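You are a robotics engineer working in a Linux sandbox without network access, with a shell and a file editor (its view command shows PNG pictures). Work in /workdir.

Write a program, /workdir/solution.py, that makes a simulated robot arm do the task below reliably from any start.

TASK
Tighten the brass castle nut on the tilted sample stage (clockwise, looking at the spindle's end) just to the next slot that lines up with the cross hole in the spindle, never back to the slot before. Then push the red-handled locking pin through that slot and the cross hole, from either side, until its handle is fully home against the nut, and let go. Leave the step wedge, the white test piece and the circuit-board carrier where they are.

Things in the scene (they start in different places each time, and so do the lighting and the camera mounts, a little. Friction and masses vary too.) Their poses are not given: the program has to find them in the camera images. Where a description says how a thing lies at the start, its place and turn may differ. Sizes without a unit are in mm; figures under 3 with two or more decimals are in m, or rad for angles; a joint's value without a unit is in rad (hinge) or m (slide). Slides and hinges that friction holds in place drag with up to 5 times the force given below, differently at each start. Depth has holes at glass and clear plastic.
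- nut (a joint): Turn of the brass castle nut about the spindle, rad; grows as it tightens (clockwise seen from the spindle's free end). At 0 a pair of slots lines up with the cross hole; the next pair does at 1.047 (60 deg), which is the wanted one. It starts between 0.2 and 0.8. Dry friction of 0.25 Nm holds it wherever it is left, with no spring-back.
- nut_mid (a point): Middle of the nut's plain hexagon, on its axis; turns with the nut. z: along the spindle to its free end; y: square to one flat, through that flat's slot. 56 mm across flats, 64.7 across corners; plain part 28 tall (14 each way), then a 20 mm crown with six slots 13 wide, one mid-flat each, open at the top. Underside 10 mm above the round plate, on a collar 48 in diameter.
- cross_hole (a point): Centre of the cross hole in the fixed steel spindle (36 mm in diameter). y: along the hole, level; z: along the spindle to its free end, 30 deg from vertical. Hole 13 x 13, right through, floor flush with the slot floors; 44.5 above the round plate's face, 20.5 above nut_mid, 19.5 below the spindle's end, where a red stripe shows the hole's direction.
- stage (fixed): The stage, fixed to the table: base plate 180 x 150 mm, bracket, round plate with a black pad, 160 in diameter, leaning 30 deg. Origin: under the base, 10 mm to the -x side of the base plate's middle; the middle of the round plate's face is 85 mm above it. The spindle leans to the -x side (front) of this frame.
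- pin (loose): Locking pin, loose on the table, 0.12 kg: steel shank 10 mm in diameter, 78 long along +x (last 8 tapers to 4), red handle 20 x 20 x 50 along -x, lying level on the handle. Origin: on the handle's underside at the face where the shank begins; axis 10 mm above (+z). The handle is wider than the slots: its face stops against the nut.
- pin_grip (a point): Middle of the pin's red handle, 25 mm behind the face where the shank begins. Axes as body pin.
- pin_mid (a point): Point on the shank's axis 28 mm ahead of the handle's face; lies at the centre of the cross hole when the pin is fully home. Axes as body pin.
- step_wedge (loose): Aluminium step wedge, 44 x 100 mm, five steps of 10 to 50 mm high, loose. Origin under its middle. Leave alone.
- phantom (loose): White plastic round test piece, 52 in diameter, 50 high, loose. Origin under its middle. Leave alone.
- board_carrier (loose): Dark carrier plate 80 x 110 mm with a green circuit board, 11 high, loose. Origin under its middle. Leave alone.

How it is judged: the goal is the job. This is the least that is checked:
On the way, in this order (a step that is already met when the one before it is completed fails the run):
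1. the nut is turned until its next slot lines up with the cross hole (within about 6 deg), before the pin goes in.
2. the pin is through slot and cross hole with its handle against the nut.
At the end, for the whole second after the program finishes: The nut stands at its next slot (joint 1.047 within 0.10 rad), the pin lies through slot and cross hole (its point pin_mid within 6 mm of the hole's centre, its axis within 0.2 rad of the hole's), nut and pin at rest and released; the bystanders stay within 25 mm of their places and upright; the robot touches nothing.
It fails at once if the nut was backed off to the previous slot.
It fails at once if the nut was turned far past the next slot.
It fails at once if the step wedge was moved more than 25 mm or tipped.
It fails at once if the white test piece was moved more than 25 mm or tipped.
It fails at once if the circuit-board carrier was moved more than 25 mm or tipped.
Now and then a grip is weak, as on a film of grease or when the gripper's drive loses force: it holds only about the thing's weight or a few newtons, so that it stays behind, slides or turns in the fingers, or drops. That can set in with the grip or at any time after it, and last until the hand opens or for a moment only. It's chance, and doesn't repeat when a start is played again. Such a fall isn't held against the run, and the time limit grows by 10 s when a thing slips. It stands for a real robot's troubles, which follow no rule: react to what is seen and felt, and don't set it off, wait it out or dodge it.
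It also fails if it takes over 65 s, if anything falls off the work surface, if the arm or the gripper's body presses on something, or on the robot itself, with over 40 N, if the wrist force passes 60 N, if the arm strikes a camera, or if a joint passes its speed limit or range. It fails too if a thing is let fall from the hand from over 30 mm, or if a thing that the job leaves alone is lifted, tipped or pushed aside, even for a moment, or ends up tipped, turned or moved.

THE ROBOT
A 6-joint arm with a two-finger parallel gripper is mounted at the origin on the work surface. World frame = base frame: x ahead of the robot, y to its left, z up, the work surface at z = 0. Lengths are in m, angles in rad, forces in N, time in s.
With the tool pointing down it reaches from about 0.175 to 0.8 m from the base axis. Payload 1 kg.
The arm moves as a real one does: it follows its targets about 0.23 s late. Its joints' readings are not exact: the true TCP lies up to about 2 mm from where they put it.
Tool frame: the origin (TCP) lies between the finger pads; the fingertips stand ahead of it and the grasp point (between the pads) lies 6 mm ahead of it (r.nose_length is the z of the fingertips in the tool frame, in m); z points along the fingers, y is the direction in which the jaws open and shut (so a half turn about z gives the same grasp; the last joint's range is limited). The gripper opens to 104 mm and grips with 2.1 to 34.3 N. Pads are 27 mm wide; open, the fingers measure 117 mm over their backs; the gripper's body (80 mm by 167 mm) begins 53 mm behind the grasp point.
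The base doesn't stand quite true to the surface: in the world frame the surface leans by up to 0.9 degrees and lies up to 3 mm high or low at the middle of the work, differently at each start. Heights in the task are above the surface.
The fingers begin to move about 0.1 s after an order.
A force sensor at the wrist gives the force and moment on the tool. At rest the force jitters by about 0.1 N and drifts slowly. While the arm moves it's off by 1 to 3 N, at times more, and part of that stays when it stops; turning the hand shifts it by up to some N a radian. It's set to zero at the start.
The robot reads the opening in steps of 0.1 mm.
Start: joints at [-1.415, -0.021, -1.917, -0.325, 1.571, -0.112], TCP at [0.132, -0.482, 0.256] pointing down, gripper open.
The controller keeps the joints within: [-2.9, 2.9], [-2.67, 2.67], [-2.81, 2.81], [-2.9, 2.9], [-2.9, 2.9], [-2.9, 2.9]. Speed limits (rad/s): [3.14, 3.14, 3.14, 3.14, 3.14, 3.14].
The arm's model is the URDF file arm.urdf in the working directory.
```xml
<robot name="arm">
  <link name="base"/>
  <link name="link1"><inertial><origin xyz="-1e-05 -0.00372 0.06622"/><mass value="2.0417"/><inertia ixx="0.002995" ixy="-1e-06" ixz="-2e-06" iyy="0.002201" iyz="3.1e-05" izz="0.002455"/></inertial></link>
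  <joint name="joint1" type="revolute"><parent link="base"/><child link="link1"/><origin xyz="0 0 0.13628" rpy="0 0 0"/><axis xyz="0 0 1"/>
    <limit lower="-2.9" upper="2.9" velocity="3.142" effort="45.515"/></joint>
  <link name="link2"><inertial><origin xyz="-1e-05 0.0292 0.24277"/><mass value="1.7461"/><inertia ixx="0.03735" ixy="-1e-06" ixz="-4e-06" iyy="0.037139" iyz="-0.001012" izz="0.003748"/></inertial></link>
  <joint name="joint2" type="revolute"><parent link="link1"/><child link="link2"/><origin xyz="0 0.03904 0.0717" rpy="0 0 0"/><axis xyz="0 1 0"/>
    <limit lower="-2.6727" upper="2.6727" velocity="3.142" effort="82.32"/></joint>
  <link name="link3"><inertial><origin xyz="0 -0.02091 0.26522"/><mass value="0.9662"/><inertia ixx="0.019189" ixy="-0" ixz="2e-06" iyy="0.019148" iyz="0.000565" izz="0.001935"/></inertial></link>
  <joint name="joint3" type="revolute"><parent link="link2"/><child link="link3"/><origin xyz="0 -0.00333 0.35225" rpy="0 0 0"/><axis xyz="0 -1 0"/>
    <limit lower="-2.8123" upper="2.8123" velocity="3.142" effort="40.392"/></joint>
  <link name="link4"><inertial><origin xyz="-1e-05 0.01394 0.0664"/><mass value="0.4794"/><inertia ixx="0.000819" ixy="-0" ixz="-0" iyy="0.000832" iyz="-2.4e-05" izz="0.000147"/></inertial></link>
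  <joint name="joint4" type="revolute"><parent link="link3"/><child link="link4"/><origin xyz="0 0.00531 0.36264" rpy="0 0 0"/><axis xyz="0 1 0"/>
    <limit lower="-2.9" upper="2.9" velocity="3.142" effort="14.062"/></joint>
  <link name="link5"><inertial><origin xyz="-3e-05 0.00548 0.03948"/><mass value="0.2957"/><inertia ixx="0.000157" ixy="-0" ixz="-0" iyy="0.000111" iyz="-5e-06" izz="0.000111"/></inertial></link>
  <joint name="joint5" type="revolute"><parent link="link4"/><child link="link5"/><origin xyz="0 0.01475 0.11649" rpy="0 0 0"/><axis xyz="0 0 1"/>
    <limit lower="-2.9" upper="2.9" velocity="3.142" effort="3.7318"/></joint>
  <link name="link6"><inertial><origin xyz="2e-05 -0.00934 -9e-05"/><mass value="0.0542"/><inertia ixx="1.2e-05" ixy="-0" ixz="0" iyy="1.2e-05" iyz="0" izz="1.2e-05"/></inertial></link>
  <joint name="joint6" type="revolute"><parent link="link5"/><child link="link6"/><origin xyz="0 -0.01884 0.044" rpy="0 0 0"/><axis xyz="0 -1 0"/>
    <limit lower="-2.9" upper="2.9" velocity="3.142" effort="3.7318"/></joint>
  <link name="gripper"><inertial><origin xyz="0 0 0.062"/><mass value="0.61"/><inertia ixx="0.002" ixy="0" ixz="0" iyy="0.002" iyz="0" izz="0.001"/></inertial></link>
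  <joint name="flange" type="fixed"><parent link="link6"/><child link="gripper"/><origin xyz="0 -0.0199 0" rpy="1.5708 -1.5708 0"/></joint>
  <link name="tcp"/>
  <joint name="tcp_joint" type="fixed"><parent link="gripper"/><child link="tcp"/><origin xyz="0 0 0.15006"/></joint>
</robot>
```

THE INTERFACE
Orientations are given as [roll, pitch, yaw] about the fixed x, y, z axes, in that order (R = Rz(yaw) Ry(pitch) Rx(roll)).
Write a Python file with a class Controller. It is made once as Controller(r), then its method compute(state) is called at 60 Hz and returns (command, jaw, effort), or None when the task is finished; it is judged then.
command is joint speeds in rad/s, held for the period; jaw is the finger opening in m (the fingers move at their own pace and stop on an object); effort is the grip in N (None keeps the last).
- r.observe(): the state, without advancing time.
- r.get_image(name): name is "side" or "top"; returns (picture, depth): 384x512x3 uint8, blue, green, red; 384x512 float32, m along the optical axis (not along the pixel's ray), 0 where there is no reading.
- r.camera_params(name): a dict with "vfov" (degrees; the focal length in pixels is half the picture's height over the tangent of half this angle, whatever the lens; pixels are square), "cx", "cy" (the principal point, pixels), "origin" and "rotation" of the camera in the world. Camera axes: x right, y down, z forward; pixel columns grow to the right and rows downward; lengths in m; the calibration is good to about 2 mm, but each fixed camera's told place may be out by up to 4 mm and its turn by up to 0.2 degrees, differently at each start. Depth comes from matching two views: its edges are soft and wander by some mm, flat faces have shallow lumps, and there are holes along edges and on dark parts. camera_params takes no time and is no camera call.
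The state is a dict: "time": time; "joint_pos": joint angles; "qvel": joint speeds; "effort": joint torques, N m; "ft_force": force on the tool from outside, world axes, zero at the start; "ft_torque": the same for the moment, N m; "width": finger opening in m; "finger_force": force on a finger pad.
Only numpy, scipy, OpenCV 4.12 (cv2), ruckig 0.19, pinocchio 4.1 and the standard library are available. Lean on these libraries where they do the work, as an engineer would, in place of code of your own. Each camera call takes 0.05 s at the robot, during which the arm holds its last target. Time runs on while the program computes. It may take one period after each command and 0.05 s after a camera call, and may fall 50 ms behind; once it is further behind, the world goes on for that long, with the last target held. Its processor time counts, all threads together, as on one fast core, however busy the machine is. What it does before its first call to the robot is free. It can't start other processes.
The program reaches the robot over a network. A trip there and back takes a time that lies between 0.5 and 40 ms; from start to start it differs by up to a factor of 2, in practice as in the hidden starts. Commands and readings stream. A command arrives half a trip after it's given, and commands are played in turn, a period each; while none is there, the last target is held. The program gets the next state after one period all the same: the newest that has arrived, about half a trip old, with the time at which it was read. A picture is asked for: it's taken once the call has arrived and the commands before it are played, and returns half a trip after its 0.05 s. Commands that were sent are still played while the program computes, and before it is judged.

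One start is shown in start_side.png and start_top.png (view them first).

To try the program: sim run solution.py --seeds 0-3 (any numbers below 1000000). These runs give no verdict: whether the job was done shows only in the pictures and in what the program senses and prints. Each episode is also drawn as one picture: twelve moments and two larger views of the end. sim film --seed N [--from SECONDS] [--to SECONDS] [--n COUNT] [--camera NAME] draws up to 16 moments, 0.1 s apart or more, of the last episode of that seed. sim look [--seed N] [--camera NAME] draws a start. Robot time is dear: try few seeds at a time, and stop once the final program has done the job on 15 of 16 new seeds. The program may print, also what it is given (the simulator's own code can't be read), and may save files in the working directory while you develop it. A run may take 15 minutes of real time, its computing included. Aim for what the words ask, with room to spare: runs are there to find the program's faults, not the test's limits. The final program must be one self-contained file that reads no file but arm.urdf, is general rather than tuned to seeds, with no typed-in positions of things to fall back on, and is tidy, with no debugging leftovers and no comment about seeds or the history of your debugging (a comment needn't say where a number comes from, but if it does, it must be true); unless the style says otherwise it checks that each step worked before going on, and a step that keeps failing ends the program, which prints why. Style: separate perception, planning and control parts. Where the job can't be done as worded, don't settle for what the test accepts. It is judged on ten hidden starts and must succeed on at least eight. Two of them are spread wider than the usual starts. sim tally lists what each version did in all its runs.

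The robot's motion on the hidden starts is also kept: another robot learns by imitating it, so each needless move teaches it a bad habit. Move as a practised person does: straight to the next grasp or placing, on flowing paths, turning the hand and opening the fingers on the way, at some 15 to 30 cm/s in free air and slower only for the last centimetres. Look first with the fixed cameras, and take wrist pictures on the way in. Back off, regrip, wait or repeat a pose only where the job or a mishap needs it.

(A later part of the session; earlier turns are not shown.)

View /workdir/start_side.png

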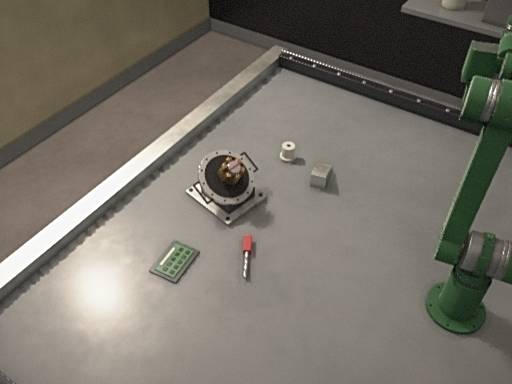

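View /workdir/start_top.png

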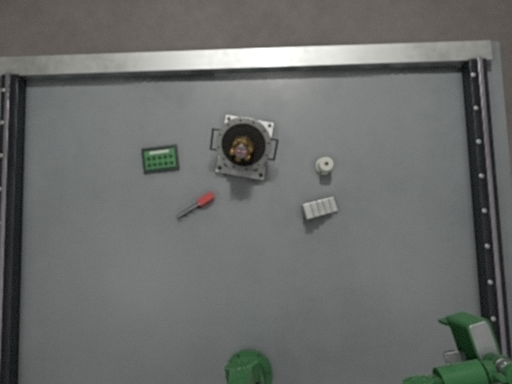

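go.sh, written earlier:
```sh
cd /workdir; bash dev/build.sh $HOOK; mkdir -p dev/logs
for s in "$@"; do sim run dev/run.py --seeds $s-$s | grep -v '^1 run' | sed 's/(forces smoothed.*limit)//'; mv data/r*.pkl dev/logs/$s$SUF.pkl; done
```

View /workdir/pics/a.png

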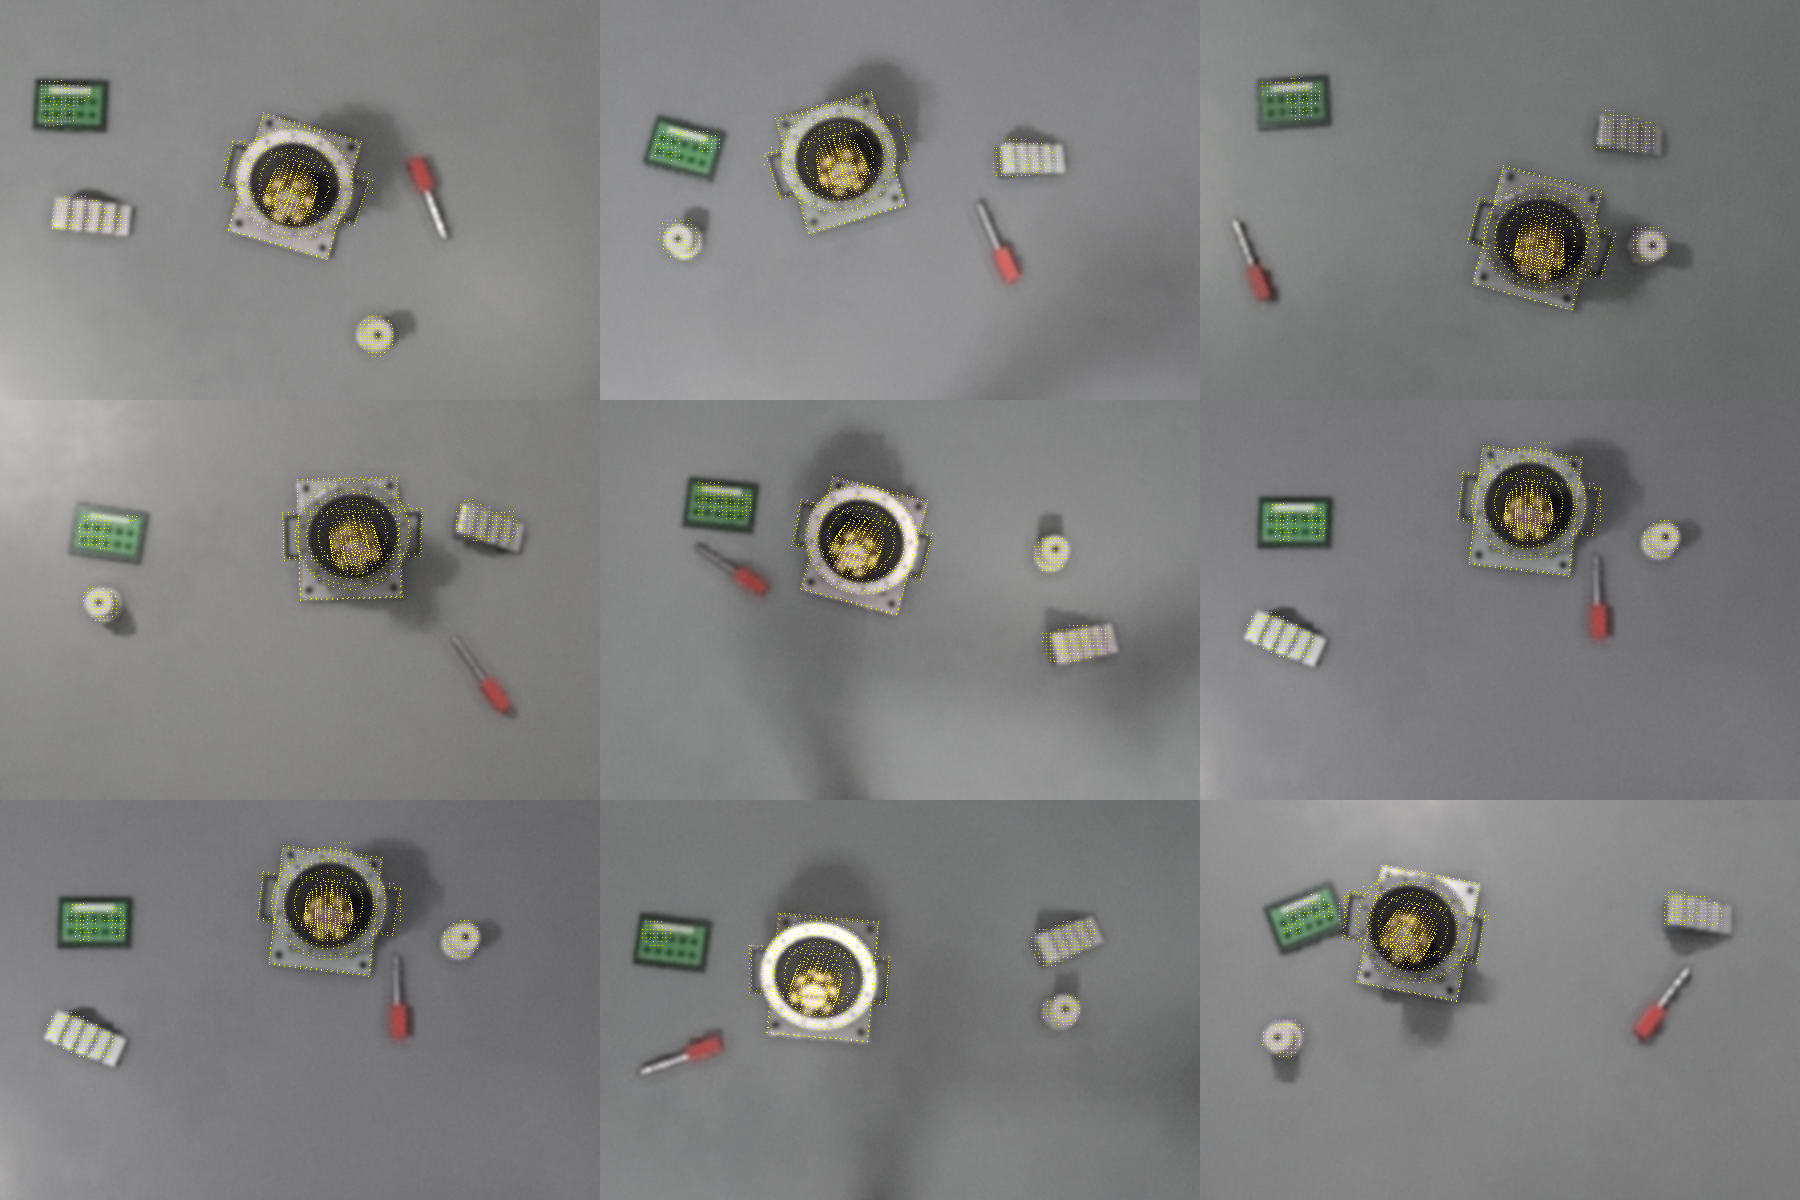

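```bash
cd /workdir; cat > dev/show.py <<'E'
import pickle,sys
sys.path[:0]=['.','dev'];from solution import *;from plot import plot
np.set_printoptions(precision=1,suppress=True,linewidth=220,floatmode='fixed')
D=pickle.load(open('dev/logs/%s.pkl'%sys.argv[1],'rb'));L=D['log'];st=Stage(**D['stage'])
A=lambda k:np.array([l[k] for l in L]);t=np.array([l['st']['time'] for l in L])
last=None
for l,tt in zip(L,t):
    if l['tag']!=last: last=l['tag'];print('%.2f %s'%(tt,last),end=' | ')
print('\nshift',D['shift']*1e3,'cpu',[(round(tt,1),round(l['cpu'],3)) for l,tt in zip(L,t) if l['cpu']>.015])
m=(t>=float(sys.argv[2]))&(t<=float(sys.argv[3])) if len(sys.argv)>2 else t>=0
P=A('pose');h=st.on_spindle(HOLE_HEIGHT);S=lambda k:np.array([l['st'][k] for l in L])
plot([('pos xyz rel hole (base frame)',((P[:,:3]-h)@st.base*1e3)[m]),('speed, yawrate/10',np.c_[np.linalg.norm(np.gradient(P[:,:3],t,axis=0),axis=1),abs(np.gradient(P[:,5],t))/10][m]),
('pose-exp mm',((P-A('exp'))[:,:3]@st.base*1e3)[m],(-6,6)),('force',(A('force')@st.base)[m]),('width,squeeze',np.c_[S('width')*1e3,S('finger_force')][m]),('nut deg',np.degrees([l['nut'] or 0 for l in L])[m])],t[m],path=sys.argv[4] if len(sys.argv)>4 else 'pics/a.png',H=170)
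E
bash dev/go.sh 2 3; python3 dev/show.py 2 0 70 pics/a.png; python3 dev/show.py 3 0 70 pics/b.png
```

View /workdir/pics/a.png

View /workdir/pics/b.png

```text
seed 2: ran (17.43 s, 0.08 s of it while the program computed)
  peaks : {'wrist_N': 21.07, 'joint_speed': 0.41}
  printed:
    [-5.4 53.9 -8.1]
seed 2 drawn, picture: /workdir/pics/film_11_2.png
seed 3: ran (15.36 s, 0.09 s of it while the program computed)
  peaks : {'wrist_N': 13.57, 'joint_speed': 0.54}
  printed:
    [ -1.3 -56.6   0.7]
seed 3 drawn, picture: /workdir/pics/film_12_3.png
0.00 survey | 0.02 tighten_nut/follow | 2.95 tighten_nut/close | 3.68 tighten_nut/turn_nut | 4.97 tighten_nut/open | 5.12 lock_nut/take_pin/follow | 8.35 lock_nut/take_pin/close | 8.63 lock_nut/carry_pin/follow | 11.33 lock_nut/insert_pin | 14.92 lock_nut/release_pin/open | 15.07 lock_nut/release_pin/move/follow | 16.02  | 
shift [-4.7 -1.7 -1.1] cpu [(np.float64(0.0), 0.138), (np.float64(16.0), 0.053)]
0.00 survey | 0.02 tighten_nut/follow | 3.23 tighten_nut/close | 3.54 tighten_nut/turn_nut | 4.54 tighten_nut/open | 4.69 lock_nut/take_pin/follow | 7.21 lock_nut/take_pin/close | 7.49 lock_nut/carry_pin/follow | 9.62 lock_nut/insert_pin | 12.88 lock_nut/release_pin/open | 13.03 lock_nut/release_pin/move/follow | 13.94  | 
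shift [-0.1 -0.5 -0.0] cpu [(np.float64(0.0), 0.138), (np.float64(13.9), 0.052)]
```

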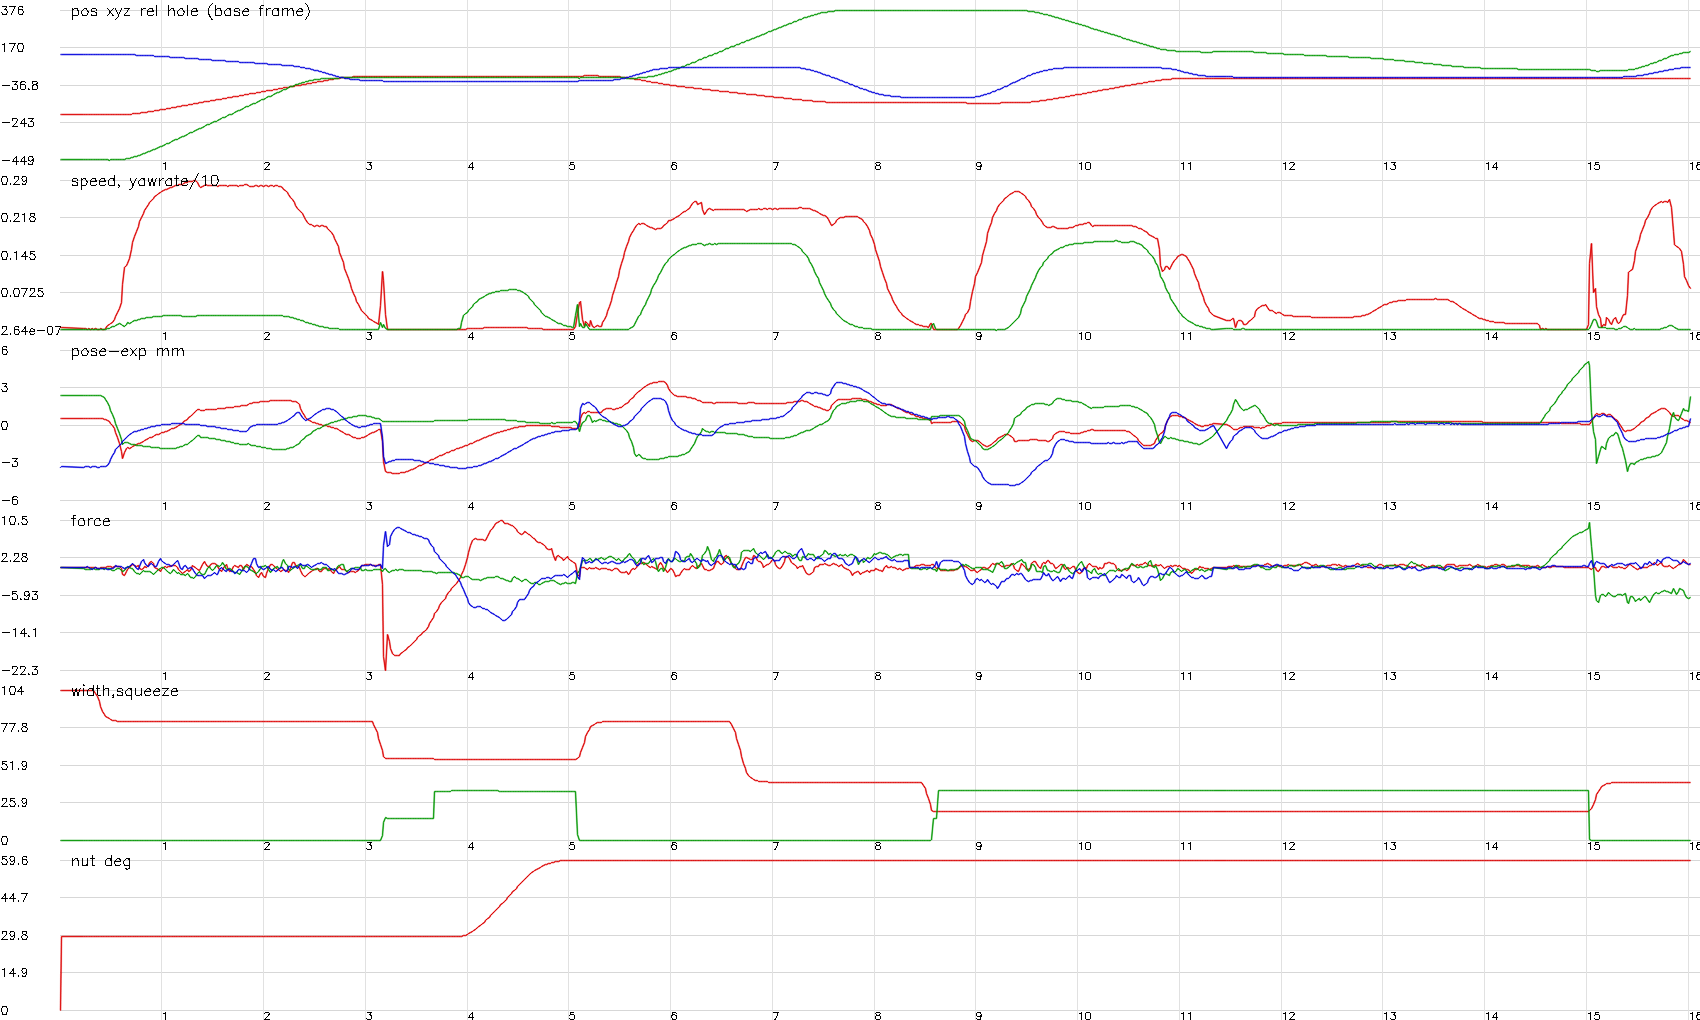

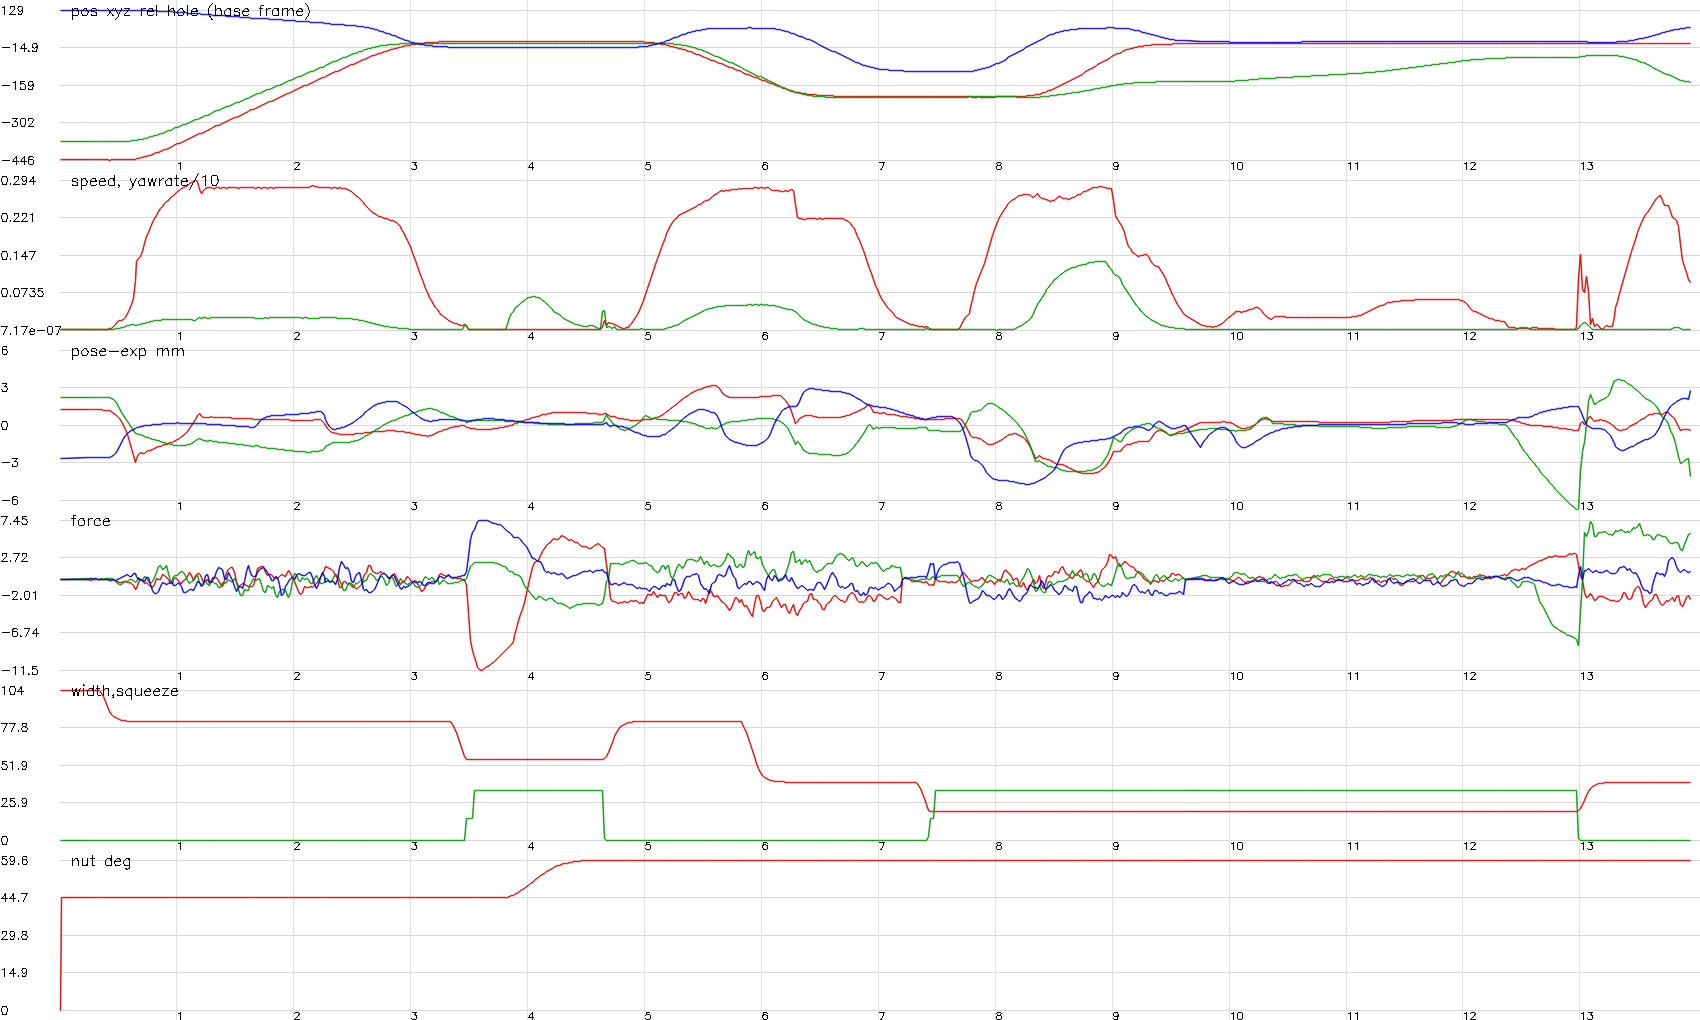

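```bash
cd /workdir; cat > dev/ims.py <<'E'
import pickle,sys
sys.path[:0]=['.','dev'];from solution import *
cols=[]
for s in sys.argv[1:]:
    D=pickle.load(open('dev/logs/%s.pkl'%s,'rb'));I=D['im']
    for a,b in zip(I[2::2],I[3::2]):
        col=[]
        for n,tag,pose,f,c,st,t,g in(a,b):
            C=Camera.__new__(Camera);C.__dict__=c;st=Stage(**st);h=st.on_spindle(HOLE_HEIGHT)
            p=(pose[:3]*.65+h*.35) if 'carry' in tag or 'insert' in tag else h if 'release' in tag else pose[:3]
            u,v=C.project(p);im=cv2.warpAffine(f[0],np.array([[5,0,225-5*u],[0,5,225-5*v]]),(450,450),flags=cv2.INTER_CUBIC)
            if 'grip' in g:
                pin=Grip(**g['grip']).pin(pose)
                for x in(-.025,.025,.103): cv2.circle(im,tuple(((C.project(pin.centre+pin.axis*x)-[u,v])*5+225).astype(int)),2,(0,255,255),-1)
            cv2.putText(im,'%s %.1f %s'%(s,t,tag[-30:]),(3,14),0,.5,(255,255,255));col.append(im)
        cols.append(np.vstack(col))
while len(cols)%4:cols.append(cols[0]*0)
cv2.imwrite('pics/a.png',np.vstack([np.hstack(cols[i:i+4]) for i in range(0,len(cols),4)]))
E
python3 dev/ims.py 2 3
```

View /workdir/pics/a.png

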